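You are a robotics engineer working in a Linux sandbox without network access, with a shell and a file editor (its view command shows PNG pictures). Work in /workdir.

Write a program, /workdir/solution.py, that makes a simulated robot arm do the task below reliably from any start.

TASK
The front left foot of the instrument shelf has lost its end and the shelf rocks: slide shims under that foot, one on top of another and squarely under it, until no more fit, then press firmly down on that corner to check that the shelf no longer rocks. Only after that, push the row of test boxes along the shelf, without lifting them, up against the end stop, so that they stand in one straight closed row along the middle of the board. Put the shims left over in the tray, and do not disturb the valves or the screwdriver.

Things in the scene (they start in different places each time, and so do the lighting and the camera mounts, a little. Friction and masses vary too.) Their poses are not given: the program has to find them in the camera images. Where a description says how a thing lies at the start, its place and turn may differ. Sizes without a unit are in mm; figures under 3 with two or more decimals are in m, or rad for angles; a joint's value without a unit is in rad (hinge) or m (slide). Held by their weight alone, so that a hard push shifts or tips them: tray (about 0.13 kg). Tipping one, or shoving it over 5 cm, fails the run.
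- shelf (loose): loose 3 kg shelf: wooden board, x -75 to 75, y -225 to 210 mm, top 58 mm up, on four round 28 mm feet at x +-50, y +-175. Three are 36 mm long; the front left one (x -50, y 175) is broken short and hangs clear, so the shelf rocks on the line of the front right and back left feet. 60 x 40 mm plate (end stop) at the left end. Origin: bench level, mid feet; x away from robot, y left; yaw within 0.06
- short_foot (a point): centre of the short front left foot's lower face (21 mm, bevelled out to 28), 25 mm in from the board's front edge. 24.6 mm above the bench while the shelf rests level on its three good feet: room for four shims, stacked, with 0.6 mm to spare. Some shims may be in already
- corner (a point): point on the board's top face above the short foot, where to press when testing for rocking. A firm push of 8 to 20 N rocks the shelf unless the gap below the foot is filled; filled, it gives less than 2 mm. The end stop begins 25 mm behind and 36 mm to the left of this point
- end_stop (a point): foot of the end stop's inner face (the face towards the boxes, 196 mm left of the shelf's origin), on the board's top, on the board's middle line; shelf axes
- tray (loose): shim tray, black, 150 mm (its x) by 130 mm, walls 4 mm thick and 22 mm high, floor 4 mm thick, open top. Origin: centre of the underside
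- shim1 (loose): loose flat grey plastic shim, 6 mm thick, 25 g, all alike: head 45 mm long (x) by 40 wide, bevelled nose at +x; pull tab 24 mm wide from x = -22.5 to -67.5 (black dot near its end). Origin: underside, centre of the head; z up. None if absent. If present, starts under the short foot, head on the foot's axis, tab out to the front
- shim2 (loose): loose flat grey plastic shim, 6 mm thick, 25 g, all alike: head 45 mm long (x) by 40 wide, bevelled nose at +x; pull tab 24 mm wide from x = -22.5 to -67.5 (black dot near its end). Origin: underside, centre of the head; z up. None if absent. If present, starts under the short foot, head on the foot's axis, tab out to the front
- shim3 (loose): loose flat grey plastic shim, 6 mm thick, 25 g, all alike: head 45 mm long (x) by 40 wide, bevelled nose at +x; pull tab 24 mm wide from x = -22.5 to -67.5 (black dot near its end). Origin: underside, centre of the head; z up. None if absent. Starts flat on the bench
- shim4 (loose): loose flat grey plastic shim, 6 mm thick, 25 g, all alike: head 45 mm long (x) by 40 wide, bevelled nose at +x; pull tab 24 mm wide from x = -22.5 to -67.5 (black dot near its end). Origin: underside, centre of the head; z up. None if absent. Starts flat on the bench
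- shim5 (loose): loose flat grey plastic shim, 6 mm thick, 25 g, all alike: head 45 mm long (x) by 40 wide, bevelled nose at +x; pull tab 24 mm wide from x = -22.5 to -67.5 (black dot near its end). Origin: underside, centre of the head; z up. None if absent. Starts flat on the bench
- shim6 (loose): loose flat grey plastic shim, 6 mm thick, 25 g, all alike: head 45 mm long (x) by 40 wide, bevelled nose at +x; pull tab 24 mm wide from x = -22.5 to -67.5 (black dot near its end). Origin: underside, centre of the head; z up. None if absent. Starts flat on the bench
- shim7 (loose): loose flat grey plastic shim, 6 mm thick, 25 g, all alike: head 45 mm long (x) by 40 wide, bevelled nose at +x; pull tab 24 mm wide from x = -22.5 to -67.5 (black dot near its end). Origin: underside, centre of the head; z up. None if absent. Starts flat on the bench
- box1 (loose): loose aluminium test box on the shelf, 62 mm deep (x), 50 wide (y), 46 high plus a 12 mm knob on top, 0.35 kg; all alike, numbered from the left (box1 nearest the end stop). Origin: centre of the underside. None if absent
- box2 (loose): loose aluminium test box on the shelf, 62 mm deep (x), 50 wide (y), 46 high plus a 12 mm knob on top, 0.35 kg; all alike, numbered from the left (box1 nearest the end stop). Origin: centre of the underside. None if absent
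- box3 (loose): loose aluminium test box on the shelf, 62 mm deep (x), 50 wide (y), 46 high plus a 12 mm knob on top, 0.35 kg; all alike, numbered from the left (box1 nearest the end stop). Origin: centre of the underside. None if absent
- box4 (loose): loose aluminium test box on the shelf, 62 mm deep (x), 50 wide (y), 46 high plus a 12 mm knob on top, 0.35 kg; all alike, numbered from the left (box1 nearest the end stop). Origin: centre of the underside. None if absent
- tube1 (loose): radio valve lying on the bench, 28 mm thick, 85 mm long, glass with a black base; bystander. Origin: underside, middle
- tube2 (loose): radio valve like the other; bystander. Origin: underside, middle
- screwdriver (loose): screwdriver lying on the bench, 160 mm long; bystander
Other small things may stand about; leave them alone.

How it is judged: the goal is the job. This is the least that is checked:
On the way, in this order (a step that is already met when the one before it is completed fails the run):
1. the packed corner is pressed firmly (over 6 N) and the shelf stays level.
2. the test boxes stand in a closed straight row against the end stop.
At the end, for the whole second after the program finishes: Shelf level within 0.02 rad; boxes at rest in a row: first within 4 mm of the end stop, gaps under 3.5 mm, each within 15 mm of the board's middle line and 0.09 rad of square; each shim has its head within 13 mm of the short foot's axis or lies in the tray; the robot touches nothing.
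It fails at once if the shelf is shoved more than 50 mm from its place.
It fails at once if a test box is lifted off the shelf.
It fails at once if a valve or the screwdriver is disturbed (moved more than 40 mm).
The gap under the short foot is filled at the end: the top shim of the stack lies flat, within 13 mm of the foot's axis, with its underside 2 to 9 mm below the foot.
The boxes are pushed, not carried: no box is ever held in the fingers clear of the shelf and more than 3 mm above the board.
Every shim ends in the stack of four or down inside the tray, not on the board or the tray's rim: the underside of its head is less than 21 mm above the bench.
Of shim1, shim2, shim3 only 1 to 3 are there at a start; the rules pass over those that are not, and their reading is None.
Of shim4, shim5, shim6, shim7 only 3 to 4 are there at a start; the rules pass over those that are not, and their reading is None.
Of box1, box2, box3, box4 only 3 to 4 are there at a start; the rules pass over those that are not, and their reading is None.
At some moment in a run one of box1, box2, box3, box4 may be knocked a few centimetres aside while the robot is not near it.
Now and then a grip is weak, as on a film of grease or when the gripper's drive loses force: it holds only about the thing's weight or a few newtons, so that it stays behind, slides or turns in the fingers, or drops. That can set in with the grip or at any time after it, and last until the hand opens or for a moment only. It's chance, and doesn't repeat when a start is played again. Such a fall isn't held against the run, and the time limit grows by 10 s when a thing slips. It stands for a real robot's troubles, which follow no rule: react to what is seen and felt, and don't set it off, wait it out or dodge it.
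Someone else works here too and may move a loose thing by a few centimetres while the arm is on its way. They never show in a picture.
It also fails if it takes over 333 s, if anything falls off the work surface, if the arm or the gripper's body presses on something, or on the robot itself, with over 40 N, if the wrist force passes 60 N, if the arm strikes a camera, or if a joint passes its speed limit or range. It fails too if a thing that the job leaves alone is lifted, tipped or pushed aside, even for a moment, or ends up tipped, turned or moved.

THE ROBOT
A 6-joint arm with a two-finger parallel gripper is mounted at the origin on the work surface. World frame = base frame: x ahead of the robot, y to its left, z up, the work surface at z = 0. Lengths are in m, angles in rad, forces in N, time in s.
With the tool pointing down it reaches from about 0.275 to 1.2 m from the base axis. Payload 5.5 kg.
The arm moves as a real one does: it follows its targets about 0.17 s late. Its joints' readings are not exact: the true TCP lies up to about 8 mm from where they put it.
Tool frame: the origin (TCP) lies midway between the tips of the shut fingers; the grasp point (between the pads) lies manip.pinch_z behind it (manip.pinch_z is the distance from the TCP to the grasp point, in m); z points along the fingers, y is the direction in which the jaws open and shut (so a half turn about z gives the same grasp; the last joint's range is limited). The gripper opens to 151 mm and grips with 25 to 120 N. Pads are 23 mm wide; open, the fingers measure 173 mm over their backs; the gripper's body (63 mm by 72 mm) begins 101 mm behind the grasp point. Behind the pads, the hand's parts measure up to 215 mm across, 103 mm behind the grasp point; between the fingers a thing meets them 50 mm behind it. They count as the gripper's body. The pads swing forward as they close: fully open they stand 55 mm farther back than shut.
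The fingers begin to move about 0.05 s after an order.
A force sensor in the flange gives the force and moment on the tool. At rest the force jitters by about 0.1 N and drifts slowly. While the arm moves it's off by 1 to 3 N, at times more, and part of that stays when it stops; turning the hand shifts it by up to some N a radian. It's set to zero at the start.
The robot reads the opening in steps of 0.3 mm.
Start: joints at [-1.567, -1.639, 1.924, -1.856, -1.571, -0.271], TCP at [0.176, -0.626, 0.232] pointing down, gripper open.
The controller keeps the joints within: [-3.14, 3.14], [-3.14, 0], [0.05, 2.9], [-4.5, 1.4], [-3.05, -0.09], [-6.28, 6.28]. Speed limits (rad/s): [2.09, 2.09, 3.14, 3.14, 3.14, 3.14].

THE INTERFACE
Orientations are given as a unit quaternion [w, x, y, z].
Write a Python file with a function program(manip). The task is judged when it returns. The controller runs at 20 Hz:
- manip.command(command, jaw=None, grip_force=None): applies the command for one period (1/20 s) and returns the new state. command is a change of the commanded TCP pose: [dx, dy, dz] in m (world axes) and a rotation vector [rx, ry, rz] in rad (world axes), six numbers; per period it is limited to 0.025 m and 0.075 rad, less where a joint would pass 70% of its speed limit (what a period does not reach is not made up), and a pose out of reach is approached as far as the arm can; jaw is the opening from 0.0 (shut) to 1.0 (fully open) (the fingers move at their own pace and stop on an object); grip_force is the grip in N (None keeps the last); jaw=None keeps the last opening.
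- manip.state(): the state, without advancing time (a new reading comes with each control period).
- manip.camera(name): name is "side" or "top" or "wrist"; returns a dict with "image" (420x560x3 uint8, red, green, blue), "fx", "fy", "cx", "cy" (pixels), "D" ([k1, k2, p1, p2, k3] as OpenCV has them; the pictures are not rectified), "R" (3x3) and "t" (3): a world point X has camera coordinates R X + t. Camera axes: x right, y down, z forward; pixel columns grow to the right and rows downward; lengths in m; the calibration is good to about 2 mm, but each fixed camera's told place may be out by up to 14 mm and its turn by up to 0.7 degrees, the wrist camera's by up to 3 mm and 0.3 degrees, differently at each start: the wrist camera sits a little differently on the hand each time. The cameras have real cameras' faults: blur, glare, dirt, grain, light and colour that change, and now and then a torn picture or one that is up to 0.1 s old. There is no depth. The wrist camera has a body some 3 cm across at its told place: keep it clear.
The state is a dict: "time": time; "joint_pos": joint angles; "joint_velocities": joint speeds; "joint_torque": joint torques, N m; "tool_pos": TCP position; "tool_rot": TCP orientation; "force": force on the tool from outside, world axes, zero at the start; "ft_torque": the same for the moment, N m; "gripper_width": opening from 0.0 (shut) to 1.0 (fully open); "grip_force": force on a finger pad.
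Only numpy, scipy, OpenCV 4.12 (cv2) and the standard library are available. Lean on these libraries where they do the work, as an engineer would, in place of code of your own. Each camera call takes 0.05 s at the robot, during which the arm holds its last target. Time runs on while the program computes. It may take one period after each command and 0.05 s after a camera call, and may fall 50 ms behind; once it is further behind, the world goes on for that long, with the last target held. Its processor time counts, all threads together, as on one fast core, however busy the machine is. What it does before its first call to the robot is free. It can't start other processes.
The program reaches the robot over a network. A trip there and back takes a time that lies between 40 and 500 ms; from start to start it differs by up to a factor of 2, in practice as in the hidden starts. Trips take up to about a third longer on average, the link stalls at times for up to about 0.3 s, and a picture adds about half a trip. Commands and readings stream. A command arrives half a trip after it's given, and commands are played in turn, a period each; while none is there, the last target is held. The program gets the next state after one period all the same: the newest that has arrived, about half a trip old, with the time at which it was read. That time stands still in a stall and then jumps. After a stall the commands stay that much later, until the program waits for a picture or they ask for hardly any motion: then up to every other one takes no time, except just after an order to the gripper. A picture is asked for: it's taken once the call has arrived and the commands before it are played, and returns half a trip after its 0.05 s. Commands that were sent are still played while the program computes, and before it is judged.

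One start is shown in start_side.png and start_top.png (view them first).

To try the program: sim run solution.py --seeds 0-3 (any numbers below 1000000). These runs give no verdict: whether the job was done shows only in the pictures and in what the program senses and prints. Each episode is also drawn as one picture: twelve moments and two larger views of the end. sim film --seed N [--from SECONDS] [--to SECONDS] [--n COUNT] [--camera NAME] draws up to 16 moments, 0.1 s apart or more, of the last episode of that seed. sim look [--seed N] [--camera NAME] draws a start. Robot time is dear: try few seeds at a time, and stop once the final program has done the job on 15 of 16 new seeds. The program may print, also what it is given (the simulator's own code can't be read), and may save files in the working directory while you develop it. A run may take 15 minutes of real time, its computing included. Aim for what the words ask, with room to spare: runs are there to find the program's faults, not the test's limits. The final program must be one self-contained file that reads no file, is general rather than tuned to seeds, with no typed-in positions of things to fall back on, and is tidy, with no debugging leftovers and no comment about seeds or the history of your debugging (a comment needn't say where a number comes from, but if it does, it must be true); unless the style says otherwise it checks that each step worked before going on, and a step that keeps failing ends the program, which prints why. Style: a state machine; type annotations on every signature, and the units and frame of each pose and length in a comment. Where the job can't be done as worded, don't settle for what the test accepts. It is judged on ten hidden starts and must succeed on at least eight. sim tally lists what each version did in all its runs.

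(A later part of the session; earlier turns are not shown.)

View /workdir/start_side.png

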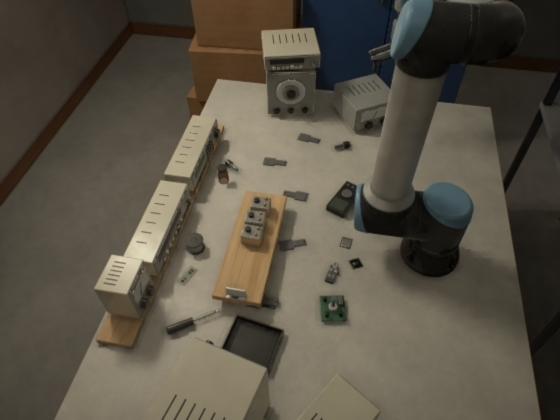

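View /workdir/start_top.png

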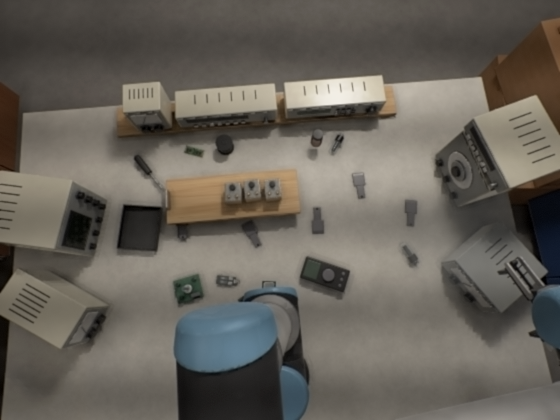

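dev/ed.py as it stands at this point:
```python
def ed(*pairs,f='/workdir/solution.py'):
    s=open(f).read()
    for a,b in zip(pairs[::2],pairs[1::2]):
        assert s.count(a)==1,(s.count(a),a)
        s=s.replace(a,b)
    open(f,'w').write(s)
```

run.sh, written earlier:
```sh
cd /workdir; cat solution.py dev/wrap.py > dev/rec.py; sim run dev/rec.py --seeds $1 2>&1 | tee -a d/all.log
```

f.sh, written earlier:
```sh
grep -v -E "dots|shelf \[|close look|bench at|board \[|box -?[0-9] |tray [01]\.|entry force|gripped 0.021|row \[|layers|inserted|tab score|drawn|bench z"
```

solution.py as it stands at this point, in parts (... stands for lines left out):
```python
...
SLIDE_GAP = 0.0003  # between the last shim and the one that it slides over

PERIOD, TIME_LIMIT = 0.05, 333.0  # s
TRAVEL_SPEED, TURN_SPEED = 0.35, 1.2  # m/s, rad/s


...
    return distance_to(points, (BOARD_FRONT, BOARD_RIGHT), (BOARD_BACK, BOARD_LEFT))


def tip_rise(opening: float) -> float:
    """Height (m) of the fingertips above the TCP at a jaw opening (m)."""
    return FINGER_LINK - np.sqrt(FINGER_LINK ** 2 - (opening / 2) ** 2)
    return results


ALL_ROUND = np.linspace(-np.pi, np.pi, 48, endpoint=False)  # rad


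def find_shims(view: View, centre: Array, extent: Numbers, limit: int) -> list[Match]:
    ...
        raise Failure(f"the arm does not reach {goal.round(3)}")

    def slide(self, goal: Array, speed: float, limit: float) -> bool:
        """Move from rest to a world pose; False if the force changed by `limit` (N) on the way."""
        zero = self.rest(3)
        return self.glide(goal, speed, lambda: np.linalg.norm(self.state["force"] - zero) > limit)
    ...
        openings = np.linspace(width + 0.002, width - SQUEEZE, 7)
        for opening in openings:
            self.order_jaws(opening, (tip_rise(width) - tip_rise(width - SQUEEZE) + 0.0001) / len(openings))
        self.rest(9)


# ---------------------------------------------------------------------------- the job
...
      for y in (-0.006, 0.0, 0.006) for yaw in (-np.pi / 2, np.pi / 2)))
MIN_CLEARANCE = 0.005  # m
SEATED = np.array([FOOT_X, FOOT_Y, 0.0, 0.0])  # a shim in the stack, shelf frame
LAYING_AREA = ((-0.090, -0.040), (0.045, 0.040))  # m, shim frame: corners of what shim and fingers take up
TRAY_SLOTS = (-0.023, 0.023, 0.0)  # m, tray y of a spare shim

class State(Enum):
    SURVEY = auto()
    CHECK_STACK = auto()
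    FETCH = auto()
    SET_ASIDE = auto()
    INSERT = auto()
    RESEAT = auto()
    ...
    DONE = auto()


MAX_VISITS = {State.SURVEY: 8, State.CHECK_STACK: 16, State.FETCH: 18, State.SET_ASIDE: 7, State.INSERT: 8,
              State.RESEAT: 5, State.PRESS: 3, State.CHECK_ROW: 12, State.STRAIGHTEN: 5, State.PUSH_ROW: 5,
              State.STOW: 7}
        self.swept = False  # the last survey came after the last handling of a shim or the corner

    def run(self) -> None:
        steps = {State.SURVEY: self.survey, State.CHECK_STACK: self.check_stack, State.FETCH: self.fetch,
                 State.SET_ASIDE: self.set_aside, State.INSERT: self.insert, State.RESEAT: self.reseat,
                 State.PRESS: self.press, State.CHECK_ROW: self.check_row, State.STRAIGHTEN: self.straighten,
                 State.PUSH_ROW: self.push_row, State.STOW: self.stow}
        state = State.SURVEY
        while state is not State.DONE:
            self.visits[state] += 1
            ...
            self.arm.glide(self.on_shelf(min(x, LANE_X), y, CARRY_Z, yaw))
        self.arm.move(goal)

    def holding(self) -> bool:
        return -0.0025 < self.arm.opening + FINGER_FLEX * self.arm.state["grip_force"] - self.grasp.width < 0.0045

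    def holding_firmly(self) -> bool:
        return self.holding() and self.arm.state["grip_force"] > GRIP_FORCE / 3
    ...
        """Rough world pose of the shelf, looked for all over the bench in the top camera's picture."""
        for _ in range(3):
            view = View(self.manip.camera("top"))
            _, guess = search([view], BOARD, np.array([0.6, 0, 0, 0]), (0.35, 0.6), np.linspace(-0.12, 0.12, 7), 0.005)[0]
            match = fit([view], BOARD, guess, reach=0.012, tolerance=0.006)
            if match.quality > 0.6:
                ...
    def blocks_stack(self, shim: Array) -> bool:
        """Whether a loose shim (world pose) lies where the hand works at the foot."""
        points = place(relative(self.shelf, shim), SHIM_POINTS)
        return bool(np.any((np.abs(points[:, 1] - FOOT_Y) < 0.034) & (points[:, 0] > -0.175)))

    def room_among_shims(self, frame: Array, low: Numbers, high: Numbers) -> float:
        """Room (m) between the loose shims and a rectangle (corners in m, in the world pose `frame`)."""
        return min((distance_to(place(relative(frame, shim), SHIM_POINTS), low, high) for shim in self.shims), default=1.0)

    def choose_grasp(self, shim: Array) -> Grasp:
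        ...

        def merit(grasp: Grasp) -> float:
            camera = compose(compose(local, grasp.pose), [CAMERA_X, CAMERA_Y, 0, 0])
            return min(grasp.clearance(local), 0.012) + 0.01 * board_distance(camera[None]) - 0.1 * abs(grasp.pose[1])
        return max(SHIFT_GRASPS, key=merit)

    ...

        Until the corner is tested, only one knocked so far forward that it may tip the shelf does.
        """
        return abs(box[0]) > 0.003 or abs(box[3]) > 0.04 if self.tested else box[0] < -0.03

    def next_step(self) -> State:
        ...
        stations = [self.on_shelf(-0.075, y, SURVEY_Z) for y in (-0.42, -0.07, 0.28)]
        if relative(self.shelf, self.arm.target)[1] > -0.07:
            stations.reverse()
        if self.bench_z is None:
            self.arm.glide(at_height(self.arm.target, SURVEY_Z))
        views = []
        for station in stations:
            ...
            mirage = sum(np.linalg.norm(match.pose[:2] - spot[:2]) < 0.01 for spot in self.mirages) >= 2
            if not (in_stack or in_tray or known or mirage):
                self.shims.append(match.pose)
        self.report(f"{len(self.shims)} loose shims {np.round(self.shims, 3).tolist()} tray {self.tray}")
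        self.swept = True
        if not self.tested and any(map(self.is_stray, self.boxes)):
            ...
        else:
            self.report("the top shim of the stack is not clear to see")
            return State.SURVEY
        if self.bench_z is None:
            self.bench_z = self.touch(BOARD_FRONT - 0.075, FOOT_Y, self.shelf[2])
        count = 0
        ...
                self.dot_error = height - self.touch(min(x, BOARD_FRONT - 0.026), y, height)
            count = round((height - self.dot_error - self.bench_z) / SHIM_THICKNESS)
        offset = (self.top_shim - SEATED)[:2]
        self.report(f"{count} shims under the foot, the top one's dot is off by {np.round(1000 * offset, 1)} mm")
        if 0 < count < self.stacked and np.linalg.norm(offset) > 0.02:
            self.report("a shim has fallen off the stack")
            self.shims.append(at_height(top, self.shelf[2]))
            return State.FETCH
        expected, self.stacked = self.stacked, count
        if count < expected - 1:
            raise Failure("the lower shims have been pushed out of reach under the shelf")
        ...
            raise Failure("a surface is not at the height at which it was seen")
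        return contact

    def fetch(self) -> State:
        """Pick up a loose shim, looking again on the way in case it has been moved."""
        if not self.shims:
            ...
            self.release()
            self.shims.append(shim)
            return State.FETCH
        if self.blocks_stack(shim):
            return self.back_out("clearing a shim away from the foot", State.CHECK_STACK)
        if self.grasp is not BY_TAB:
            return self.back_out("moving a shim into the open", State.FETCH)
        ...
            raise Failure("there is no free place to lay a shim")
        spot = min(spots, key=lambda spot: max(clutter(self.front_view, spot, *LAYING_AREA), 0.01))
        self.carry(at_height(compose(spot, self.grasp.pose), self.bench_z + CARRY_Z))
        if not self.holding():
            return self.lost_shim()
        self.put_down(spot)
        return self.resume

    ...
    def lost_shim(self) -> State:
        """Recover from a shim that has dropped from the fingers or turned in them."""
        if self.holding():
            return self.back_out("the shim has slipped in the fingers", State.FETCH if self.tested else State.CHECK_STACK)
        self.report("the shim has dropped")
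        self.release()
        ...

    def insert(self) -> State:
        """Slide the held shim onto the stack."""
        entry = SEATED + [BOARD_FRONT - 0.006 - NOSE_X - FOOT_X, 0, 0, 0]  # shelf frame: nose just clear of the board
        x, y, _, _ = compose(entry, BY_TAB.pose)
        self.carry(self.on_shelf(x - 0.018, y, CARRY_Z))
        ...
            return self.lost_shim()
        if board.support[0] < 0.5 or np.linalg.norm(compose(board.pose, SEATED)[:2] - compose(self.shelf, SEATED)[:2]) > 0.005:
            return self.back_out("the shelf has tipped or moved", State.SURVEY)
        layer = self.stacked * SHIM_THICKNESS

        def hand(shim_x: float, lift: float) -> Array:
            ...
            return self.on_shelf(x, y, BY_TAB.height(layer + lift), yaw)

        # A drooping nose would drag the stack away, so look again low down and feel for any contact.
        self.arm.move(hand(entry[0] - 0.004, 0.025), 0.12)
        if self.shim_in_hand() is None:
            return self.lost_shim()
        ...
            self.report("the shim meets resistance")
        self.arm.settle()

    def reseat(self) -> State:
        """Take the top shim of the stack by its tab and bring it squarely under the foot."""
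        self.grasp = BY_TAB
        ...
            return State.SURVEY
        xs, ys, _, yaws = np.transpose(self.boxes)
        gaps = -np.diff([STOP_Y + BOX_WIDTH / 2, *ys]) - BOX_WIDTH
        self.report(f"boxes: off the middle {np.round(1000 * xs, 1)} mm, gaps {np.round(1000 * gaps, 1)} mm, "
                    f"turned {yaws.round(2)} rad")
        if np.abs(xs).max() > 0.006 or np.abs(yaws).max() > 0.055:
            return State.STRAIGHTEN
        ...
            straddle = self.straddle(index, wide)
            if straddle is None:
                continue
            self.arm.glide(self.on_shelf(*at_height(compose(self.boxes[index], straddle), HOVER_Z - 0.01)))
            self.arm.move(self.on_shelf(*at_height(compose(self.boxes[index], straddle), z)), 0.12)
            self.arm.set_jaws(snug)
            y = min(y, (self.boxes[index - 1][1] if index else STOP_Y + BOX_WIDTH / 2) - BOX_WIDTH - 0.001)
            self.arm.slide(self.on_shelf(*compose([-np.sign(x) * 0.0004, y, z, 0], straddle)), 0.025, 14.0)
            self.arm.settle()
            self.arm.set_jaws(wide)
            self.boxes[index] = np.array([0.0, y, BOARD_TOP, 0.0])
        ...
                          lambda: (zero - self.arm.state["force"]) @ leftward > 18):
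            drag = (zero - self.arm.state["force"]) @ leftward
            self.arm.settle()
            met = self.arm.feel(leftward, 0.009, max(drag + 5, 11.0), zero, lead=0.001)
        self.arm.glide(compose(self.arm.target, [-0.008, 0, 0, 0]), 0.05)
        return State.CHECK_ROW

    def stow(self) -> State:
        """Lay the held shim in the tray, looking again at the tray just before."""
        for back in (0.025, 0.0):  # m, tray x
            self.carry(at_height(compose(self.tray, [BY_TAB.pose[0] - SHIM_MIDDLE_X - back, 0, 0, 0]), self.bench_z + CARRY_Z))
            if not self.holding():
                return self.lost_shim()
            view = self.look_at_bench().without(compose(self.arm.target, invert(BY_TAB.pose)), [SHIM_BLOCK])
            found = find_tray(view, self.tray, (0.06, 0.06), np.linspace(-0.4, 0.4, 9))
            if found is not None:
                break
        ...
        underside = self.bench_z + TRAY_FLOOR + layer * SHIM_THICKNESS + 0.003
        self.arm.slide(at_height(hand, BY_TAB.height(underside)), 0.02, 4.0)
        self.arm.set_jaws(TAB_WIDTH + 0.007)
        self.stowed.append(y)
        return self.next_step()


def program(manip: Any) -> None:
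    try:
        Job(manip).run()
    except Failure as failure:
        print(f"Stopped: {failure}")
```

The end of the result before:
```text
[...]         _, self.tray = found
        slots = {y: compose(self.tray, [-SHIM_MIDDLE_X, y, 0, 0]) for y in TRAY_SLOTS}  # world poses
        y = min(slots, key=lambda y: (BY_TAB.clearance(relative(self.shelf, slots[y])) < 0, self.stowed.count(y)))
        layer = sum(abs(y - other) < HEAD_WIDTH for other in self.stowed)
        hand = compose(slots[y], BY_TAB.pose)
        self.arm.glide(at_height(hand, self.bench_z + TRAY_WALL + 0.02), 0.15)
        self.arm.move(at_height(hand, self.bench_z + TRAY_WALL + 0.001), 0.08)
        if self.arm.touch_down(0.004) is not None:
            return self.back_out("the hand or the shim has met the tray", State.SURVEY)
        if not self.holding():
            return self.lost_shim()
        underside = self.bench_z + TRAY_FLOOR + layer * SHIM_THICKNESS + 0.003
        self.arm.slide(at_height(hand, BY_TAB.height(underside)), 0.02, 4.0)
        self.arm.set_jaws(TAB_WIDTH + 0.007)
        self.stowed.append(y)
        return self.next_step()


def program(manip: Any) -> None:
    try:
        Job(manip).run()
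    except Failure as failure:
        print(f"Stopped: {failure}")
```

```bash
cd /workdir/dev; python3 - <<'E'
from ed import ed
s=open('/workdir/solution.py').read()
def between(a,b): i=s.index(a); return s[i:s.index(b,i)]
ed(
# arm
between('''        """Move from rest to a world pose; False''','''    def feel('''),
'''        """Move from rest to rest at a world pose; False if a force change of `limit` (N) cut the move short."""
        zero = self.rest(3)
        arrived = self.glide(goal, speed, lambda: np.linalg.norm(self.state["force"] - zero) > limit)
        self.settle()
        return arrived

''',
'''        self.rest(9)
''','''        deadline = self.state["time"] + 0.9
        while self.state["time"] < deadline and self.state["grip_force"] < 0.85 * GRIP_FORCE:
            self.step()
        self.rest(5)
''',
# states
'''    FETCH = auto()
''','''    CLEAR_TRAY = auto()
    FETCH = auto()
''',
between('MAX_VISITS = {','\n\nclass Job'),'''MAX_VISITS = {State.SURVEY: 8, State.CHECK_STACK: 16, State.CLEAR_TRAY: 2, State.FETCH: 18, State.SET_ASIDE: 7,
              State.INSERT: 8, State.RESEAT: 5, State.PRESS: 3, State.CHECK_ROW: 12, State.STRAIGHTEN: 5,
              State.PUSH_ROW: 5, State.STOW: 7}
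''',
between('        steps = {State.SURVEY','        state = State.SURVEY'),'''        steps = {State.SURVEY: self.survey, State.CHECK_STACK: self.check_stack, State.CLEAR_TRAY: self.clear_tray,
                 State.FETCH: self.fetch, State.SET_ASIDE: self.set_aside, State.INSERT: self.insert,
                 State.RESEAT: self.reseat, State.PRESS: self.press, State.CHECK_ROW: self.check_row,
                 State.STRAIGHTEN: self.straighten, State.PUSH_ROW: self.push_row, State.STOW: self.stow}
''',
'''LAYING_AREA = (''','''ENTRY_X = BOARD_FRONT - 0.006 - NOSE_X  # m, shelf x of a shim whose nose is just clear of the board
WORK_X, WORK_HALF_WIDTH = -0.176, 0.033  # m, shelf frame: how far out and aside the fingers go at the foot
LAYING_AREA = (''',
'''        return bool(np.any((np.abs(points[:, 1] - FOOT_Y) < 0.034) & (points[:, 0] > -0.175)))
''','''        return bool(np.any((np.abs(points[:, 1] - FOOT_Y) < WORK_HALF_WIDTH) & (points[:, 0] > WORK_X)))

    def tray_intrusion(self, tray: Array) -> float:
        """How far (m, shelf y) the tray at a world pose reaches into where the hand works at the foot."""
        x, y = place(relative(self.shelf, tray), TRAY[0].points).T
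        return float(np.max(FOOT_Y + WORK_HALF_WIDTH - y[(x > WORK_X) & (x < BOARD_FRONT - 0.015)], initial=0.0))
''',
'''        if self.bench_z is None:
            self.bench_z = self.touch(''','''        if self.tray is not None and not self.tested:
            found = find_tray(max(views, key=lambda view: view.centre[1]), self.tray, (0.06, 0.06), SLIGHT_TURNS)
            if found is not None and self.tray_intrusion(found[1]) > 0.003:
                return State.CLEAR_TRAY
        if self.bench_z is None:
            self.bench_z = self.touch(''',
'''    def fetch(self)''','''    def clear_tray(self) -> State:
        """Ease the tray away from the foot by pushing on the inside of its left wall."""
        self.travel(at_height(compose(self.tray, [0.03 - CAMERA_X, 0, 0, 0]), ROW_VIEW_Z), 0.0)
        found = find_tray(self.look_at_bench(), self.tray, (0.06, 0.06), SLIGHT_TURNS)
        if found is None:
            return State.SURVEY
        _, self.tray = found
        play, shift = 0.008, min(self.tray_intrusion(self.tray) + 0.006, 0.024)  # m
        self.report(f"the tray is in the way at the foot; moving it by {1000 * shift:.0f} mm")
        inside = compose(self.tray, [0, TRAY_WIDTH / 2 - TRAY_FLOOR - PAD_THICKNESS - play, 0, 0])
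        x, y, _, yaw = relative(self.shelf, inside)
        z = (TRAY_FLOOR + TRAY_WALL) / 2
        self.arm.glide(self.on_shelf(x, y, CARRY_Z, yaw), 0.2)
        self.arm.move(self.on_shelf(x, y, z, yaw), 0.08)
        self.arm.slide(self.on_shelf(x, y + play + shift, z, yaw), 0.025, 5.0)
        self.arm.glide(compose(self.arm.target, [0, -0.005, 0, 0]), 0.05)
        return State.CHECK_STACK

    def fetch(self)''',
'''ALL_ROUND = np.linspace(-np.pi, np.pi, 48, endpoint=False)  # rad''','''ALL_ROUND = np.linspace(-np.pi, np.pi, 48, endpoint=False)  # rad
SLIGHT_TURNS = np.linspace(-0.4, 0.4, 9)  # rad''',
'''            self.shims.append(at_height(top, self.shelf[2]))
''','''            self.shims.append(at_height(top, self.shelf[2]))
            self.stacked -= 1
''',
'''        self.report(f"{count} shims under the foot, the top one's dot is off by {np.round(1000 * offset, 1)} mm")''',
'''        self.report(f"shims under the foot: {count}, the top one's dot off by {in_mm(offset)}")''',
'''        self.report(f"{len(self.shims)} loose shims {np.round(self.shims, 3).tolist()} tray {self.tray}")''',
'''        self.report(f"loose shims: {len(self.shims)}, boxes: {len(self.boxes)}, tray found: {self.tray is not None}")''',
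'''        self.report(f"boxes: off the middle {np.round(1000 * xs, 1)} mm, gaps {np.round(1000 * gaps, 1)} mm, "
                    f"turned {yaws.round(2)} rad")''',
'''        self.report(f"boxes off the middle by {in_mm(xs)}, gaps {in_mm(gaps)}, turned {np.abs(yaws).max():.2f} rad")''',
'''def tip_rise(''','''def in_mm(lengths: Array) -> str:
    """Lengths (m) as text."""
    return ", ".join(f"{1000 * length:.1f}" for length in lengths) + " mm"


def tip_rise(''',
'''        if self.blocks_stack(shim):
            return self.back_out("clearing''','''        if self.blocks_stack(shim) or (self.stacked >= FULL_STACK and not self.tested):
            return self.back_out("clearing''',
between('''        entry = SEATED + [''','''        layer = self.stacked * SHIM'''),'''        self.carry(self.on_shelf(ENTRY_X + BY_TAB.pose[0] - 0.018, FOOT_Y, CARRY_Z))
        board = fit([self.look()], BOARD, self.shelf, reach=0.012)
        held = self.shim_in_hand()
        if held is None:
            return self.lost_shim()
        drift = compose(board.pose, SEATED) - compose(self.shelf, SEATED)
        if board.support[0] < 0.5 or np.linalg.norm(drift[:2]) > 0.005:
            return self.back_out("the shelf has tipped or moved", State.SURVEY)
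''',
between('''        self.arm.move(hand(entry[0] - 0.004''','''    def reseat'''),'''        self.arm.move(hand(ENTRY_X - 0.004, 0.025), 0.12)
        if self.shim_in_hand() is None:
            return self.lost_shim()
        zero = self.arm.rest()
        lowered = self.arm.slide(hand(ENTRY_X, 0.003), 0.04, 5.0)
        if not lowered or (self.arm.rest() - zero)[2] > 1.5 or not self.holding_firmly():
            return self.lost_shim()
        if self.stacked < FULL_STACK - 1:
            if self.arm.slide(hand(FOOT_X, 0.003), 0.03, 4.0):
                self.arm.glide(hand(FOOT_X, 0.0013), 0.01)
                self.arm.settle()
        else:
            # The last gap is too tight for any tilt: let the shim lie flat on the stack and grip it as it lies.
            at_foot = FOOT_X - FOOT_RADIUS - NOSE_X
            self.arm.slide(hand(at_foot, 0.0025), 0.03, 4.0)
            self.arm.set_jaws(TAB_WIDTH + 0.003)
            self.arm.slide(at_height(self.arm.target, hand(at_foot, 0.0003)[2]), 0.01, 4.0)
            self.push_home(hand(FOOT_X, 0.0))
        self.release()
        self.stacked += 1
        return State.CHECK_STACK

    def push_home(self, goal: Array) -> None:
        """Grip the tab of the shim lying on top of the stack and slide it, just clear, to a world TCP pose."""
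        self.arm.grip(TAB_WIDTH)
        self.arm.glide(at_height(self.arm.target, self.arm.pose[2] + SLIDE_GAP), 0.01)
        self.arm.rest(8)
        if not self.arm.slide(at_height(goal, self.arm.target[2]), 0.009, 8.0):
            self.report("the shim meets resistance")

''',
'''0.025, 14.0)
            self.arm.settle()
''','''0.025, 14.0)
''',
'''            self.arm.glide(self.on_shelf(*at_height(compose(self.boxes[index], straddle), HOVER_Z - 0.01)))
            self.arm.move(self.on_shelf(*at_height(compose(self.boxes[index], straddle), z)), 0.12)
''','''            hand = compose(self.boxes[index], straddle)
            self.arm.glide(self.on_shelf(*at_height(hand, HOVER_Z - 0.01)))
            self.arm.move(self.on_shelf(*at_height(hand, z)), 0.12)
''',
'''            met = self.arm.feel(leftward, 0.009, max(drag + 5, 11.0), zero, lead=0.001)
''','''            if not self.arm.feel(leftward, 0.009, max(drag + 5, 11.0), zero, lead=0.001):
                self.report("the end stop was not felt")
''',
between('''        for back in (0.025, 0.0):''','''            view = self.look_at_bench().without(compose(self.arm.target'''),'''        for back in (0.025, 0.0):  # m, tray x
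            above = compose(self.tray, [BY_TAB.pose[0] - SHIM_MIDDLE_X - back, 0, 0, 0])
            self.carry(at_height(above, self.bench_z + CARRY_Z))
            if not self.holding():
                return self.lost_over_tray()
''',
'(0.06, 0.06), np.linspace(-0.4, 0.4, 9))','(0.06, 0.06), SLIGHT_TURNS)',
'''        if not self.holding():
            return self.lost_shim()
        underside''','''        if not self.holding():
            return self.lost_over_tray()
        underside''',
'''        self.stowed.append(y)
        return self.next_step()
''','''        self.stowed.append(y)
        return self.next_step()

    def lost_over_tray(self) -> State:
        """The dropped shim may lie anywhere in the tray, so later ones are let go a layer higher."""
        self.stowed.append(0.0)
        return self.lost_shim()
''',
'''            _, guess = search([view], BOARD, np.array([0.6, 0, 0, 0]), (0.35, 0.6), np.linspace(-0.12, 0.12, 7), 0.005)[0]''',
'''            _, guess = search([view], BOARD, REACH_CENTRE, REACH_EXTENT, np.linspace(-0.12, 0.12, 7), 0.005)[0]''',
'''TRAVEL_SPEED, TURN_SPEED =''','''REACH_CENTRE, REACH_EXTENT = np.array([0.65, 0, 0, 0]), (0.38, 0.6)  # world pose; m, +-x and +-y: the arm's reach
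TRAVEL_SPEED, TURN_SPEED =''',
'''        return min((distance_to(place(relative(frame, shim), SHIM_POINTS), low, high) for shim in self.shims), default=1.0)''',
'''        rooms = [distance_to(place(relative(frame, shim), SHIM_POINTS), low, high) for shim in self.shims]
        return min(rooms, default=np.inf)''',
'''            return min(grasp.clearance(local), 0.012) + 0.01 * board_distance(camera[None]) - 0.1 * abs(grasp.pose[1])''',
'''            room, open_view = min(grasp.clearance(local), 0.012), board_distance(camera[None])
            return room + 0.01 * open_view - 0.1 * abs(grasp.pose[1])''',
'''            return self.back_out("the shim has slipped in the fingers", State.FETCH if self.tested else State.CHECK_STACK)''',
'''            resume = State.FETCH if self.tested else State.CHECK_STACK
            return self.back_out("the shim has slipped in the fingers", resume)''',
'''        return abs(box[0]) > 0.003 or abs(box[3]) > 0.04 if self.tested else box[0] < -0.03''',
'''        return (abs(box[0]) > 0.003 or abs(box[3]) > 0.04) if self.tested else box[0] < -0.03''',
'''    def holding(self) -> bool:
''','''    def holding(self) -> bool:
        """Whether the jaws stand at the width of the shim as it was grasped."""
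''',
'''    # States
''','''    # States, each followed by the parts that only it uses
''')
E
cd ..; awk 'length>120{print FILENAME":"FNR": "$0}' solution.py; python3 -m pyflakes solution.py 2>&1 | head; grep -n "print(" solution.py; sed -n 20,62p solution.py; bash dev/run.sh 13,100-102
```

```text
solution.py:250:         slate = (dark + 4 * np.clip(np.median(warmth[::4, ::4][yellow[::4, ::4] == 0]) - warmth, -0.08, 0.2)).astype(np.float32)
solution.py:354:         slopes = np.mean([view.slopes(cue, corner + [0, 0, height, 0], (columns, rows), cell) for view in views], axis=0)
solution.py:391:     dots = [dot for dot in dots if dot.quality > 0.75 and dot.contrast > 0.1 and abs(dot.pose[2] - seat[2] - 0.009) < 0.014]
648:        print(f"{self.arm.state['time']:6.1f} s  {message}")
1240:        print(f"Stopped: {failure}")
import numpy as np
from scipy.ndimage import maximum_filter
from scipy.optimize import least_squares
from scipy.spatial.transform import Rotation

Array = np.ndarray
Numbers = Sequence[float] | Array

# Shelf frame, m.
BOARD_FRONT, BOARD_BACK, BOARD_RIGHT, BOARD_LEFT = -0.075, 0.075, -0.225, 0.210
BOARD_UNDERSIDE, BOARD_TOP = 0.036, 0.058
FOOT_X, FOOT_Y, FOOT_RADIUS = -0.050, 0.175, 0.014
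CORNER_X, CORNER_Y = -0.055, 0.160
STOP_Y = 0.196
LANE_X = -0.185  # TCP line on which a held shim can turn clear of the board and of any box that overhangs it

# Shim frame, m.
NOSE_X, NECK_X, TAB_END_X, DOT_X = 0.0225, -0.0225, -0.0675, -0.0628
SHIM_THICKNESS, HEAD_WIDTH, TAB_WIDTH = 0.006, 0.040, 0.024
SHIM_MIDDLE_X = (NOSE_X + TAB_END_X) / 2
FULL_STACK = 4

BOX_DEPTH, BOX_WIDTH, BOX_HEIGHT = 0.062, 0.050, 0.046  # m along the box's x, y, z
TRAY_LENGTH, TRAY_WIDTH, TRAY_WALL, TRAY_FLOOR = 0.150, 0.130, 0.022, 0.004  # m; x, y, z, z

# Hand frame, m.
MAX_OPENING, FINGER_LINK = 0.151, 0.080
PAD_HALF_WIDTH, PAD_THICKNESS, PAD_LENGTH = 0.0115, 0.011, 0.037
FINGER_FLEX = 0.000083  # m/N by which the opening reads short under load
GRIP_FORCE, SQUEEZE = 35.0, 0.004  # N; m that the jaws are ordered beyond a thing's width
CAMERA_X, CAMERA_Y = 0.090, -0.022

# TCP heights above the bench, m.
SURVEY_Z, ROW_VIEW_Z, HOVER_Z, CARRY_Z, CLOSE_VIEW_Z = 0.33, 0.25, 0.135, 0.070, 0.030
TIP_GAP = 0.0007  # fingertips above the underside of a held shim
SLIDE_GAP = 0.0003  # between the last shim and the one that it slides over

PERIOD, TIME_LIMIT = 0.05, 333.0  # s
REACH_CENTRE, REACH_EXTENT = np.array([0.65, 0, 0, 0]), (0.38, 0.6)  # world pose; m, +-x and +-y: the arm's reach
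TRAVEL_SPEED, TURN_SPEED = 0.35, 1.2  # m/s, rad/s


class Failure(Exception):
seed 13: ran (211.56 s, 5.12 s of it while the program computed)
  peaks (forces smoothed over 0.04 s; joint_speed as a share of its limit): {'wrist_N': 20.11, 'joint_speed': 0.55}; upsets: ['tray was moved 32 mm at 9.9 s', 'box1 knocked at 46.8 s']
  printed:
    REC r_7956f
       7.1 s  loose shims: 5, boxes: 4, tray found: True
      22.5 s  shims under the foot: 2, the top one's dot off by 2.9, 1.8 mm
      45.3 s  shims under the foot: 3, the top one's dot off by -0.0, 0.6 mm
      75.0 s  shims under the foot: 4, the top one's dot off by -0.4, 0.5 mm
      84.9 s  the corner gives 0.3 mm under 11.1 N
      88.5 s  boxes off the middle by 11.7, 3.1, 1.4, -8.1 mm, gaps 62.9, 76.2, 10.8, 11.4 mm, turned 0.07 rad
     118.5 s  boxes off the middle by 0.3, 0.3, 1.0, 0.8 mm, gaps -2.3, 0.2, 1.0, 0.4 mm, turned 0.01 rad
     171.1 s  moving a shim into the open
     202.0 s  loose shims: 0, boxes: 4, tray found: True
     208.1 s  shims under the foot: 4, the top one's dot off by -0.2, 0.5 mm
     210.0 s  boxes off the middle by -0.0, 0.2, 1.2, 0.5 mm, gaps -2.2, 0.2, 1.3, 0.5 mm, turned 0.02 rad
     210.0 s  done
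seed 100: ran (179.82 s, 5.0 s of it while the program computed)
  peaks (forces smoothed over 0.04 s; joint_speed as a share of its limit): {'wrist_N': 17.57, 'joint_speed': 0.43}; upsets: ['box4 knocked at 7.6 s']
  printed:
    REC r_3900b
       7.2 s  loose shims: 4, boxes: 4, tray found: True
      21.4 s  shims under the foot: 2, the top one's dot off by 1.5, -0.1 mm
      43.5 s  shims under the foot: 3, the top one's dot off by -0.3, 1.0 mm
      73.4 s  shims under the foot: 4, the top one's dot off by -0.6, 0.8 mm
      83.8 s  the corner gives 0.3 mm under 10.8 N
      87.4 s  boxes off the middle by -5.2, -8.8, 7.3, 32.6 mm, gaps 124.9, 13.5, 13.7, -1.0 mm, turned 0.07 rad
     121.3 s  boxes off the middle by -0.5, -0.5, -0.4, -0.5 mm, gaps -1.4, 0.4, 0.7, 0.9 mm, turned 0.02 rad
     170.1 s  loose shims: 0, boxes: 4, tray found: True
     176.3 s  shims under the foot: 4, the top one's dot off by -0.2, 0.8 mm
     178.3 s  boxes off the middle by -0.3, -0.7, -0.6, -0.7 mm, gaps -1.4, 0.4, 0.7, 0.9 mm, turned 0.02 rad
     178.3 s  done
seed 101: ran (177.17 s, 5.03 s of it while the program computed)
  peaks (forces smoothed over 0.04 s; joint_speed as a share of its limit): {'wrist_N': 21.0, 'joint_speed': 0.52}; upsets: ['box1 knocked at 35.1 s']
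  printed:
    REC r_f29cd
       7.5 s  loose shims: 4, boxes: 4, tray found: True
      22.5 s  shims under the foot: 1, the top one's dot off by 3.0, -2.2 mm
      46.6 s  shims under the foot: 2, the top one's dot off by -0.6, 1.4 mm
      71.7 s  shims under the foot: 3, the top one's dot off by -0.8, 1.5 mm
     101.0 s  shims under the foot: 4, the top one's dot off by -0.5, 1.2 mm
     109.2 s  the corner gives 0.5 mm under 11.4 N
     113.0 s  boxes off the middle by -29.3, -1.1, -2.1, -8.9 mm, gaps 137.1, -0.4, 17.6, 11.9 mm, turned 0.04 rad
     138.4 s  boxes off the middle by -1.1, -2.0, -3.5, 0.2 mm, gaps -0.7, 0.4, 0.2, 0.3 mm, turned 0.00 rad
     167.2 s  loose shims: 0, boxes: 4, tray found: True
     173.6 s  shims under the foot: 4, the top one's dot off by -0.3, 1.0 mm
     175.6 s  boxes off the middle by -1.0, -2.1, -3.7, 0.1 mm, gaps -1.0, 0.5, 0.3, 0.4 mm, turned 0.01 rad
     175.6 s  done
seed 102: ran (220.43 s, 5.05 s of it while the program computed)
  peaks (forces smoothed over 0.04 s; joint_speed as a share of its limit): {'wrist_N': 19.52, 'joint_speed': 0.58}; upsets: ['box3 knocked at 10.1 s', 'tray was moved 26 mm at 10.4 s']
  printed:
    REC r_5dfa2
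       7.5 s  loose shims: 5, boxes: 4, tray found: True
      18.2 s  shims under the foot: 2, the top one's dot off by 3.4, -0.6 mm
      41.3 s  shims under the foot: 3, the top one's dot off by -0.9, 1.6 mm
      71.6 s  shims under the foot: 4, the top one's dot off by -1.3, 1.4 mm
      84.3 s  the corner gives 0.2 mm under 10.2 N
      88.0 s  boxes off the middle by 8.0, 5.8, 28.6, -5.1 mm, gaps 128.3, 7.6, 0.1, 28.7 mm, turned 0.10 rad
     123.0 s  boxes off the middle by -2.6, -2.3, -2.0, -1.3 mm, gaps -1.4, 0.4, 0.4, 1.0 mm, turned 0.01 rad
     178.9 s  moving a shim into the open
     210.6 s  loose shims: 0, boxes: 4, tray found: True
     216.9 s  shims under the foot: 4, the top one's dot off by -1.1, 1.2 mm
     218.9 s  boxes off the middle by -2.6, -2.4, -2.0, -1.2 mm, gaps -1.4, 0.3, 0.6, 1.0 mm, turned 0.01 rad
     218.9 s  done
seed 13 drawn, picture: /workdir/pics/film_24_13.png
seed 100 drawn, picture: /workdir/pics/film_24_100.png
seed 101 drawn, picture: /workdir/pics/film_24_101.png
seed 102 drawn, picture: /workdir/pics/film_24_102.png
4 run
```

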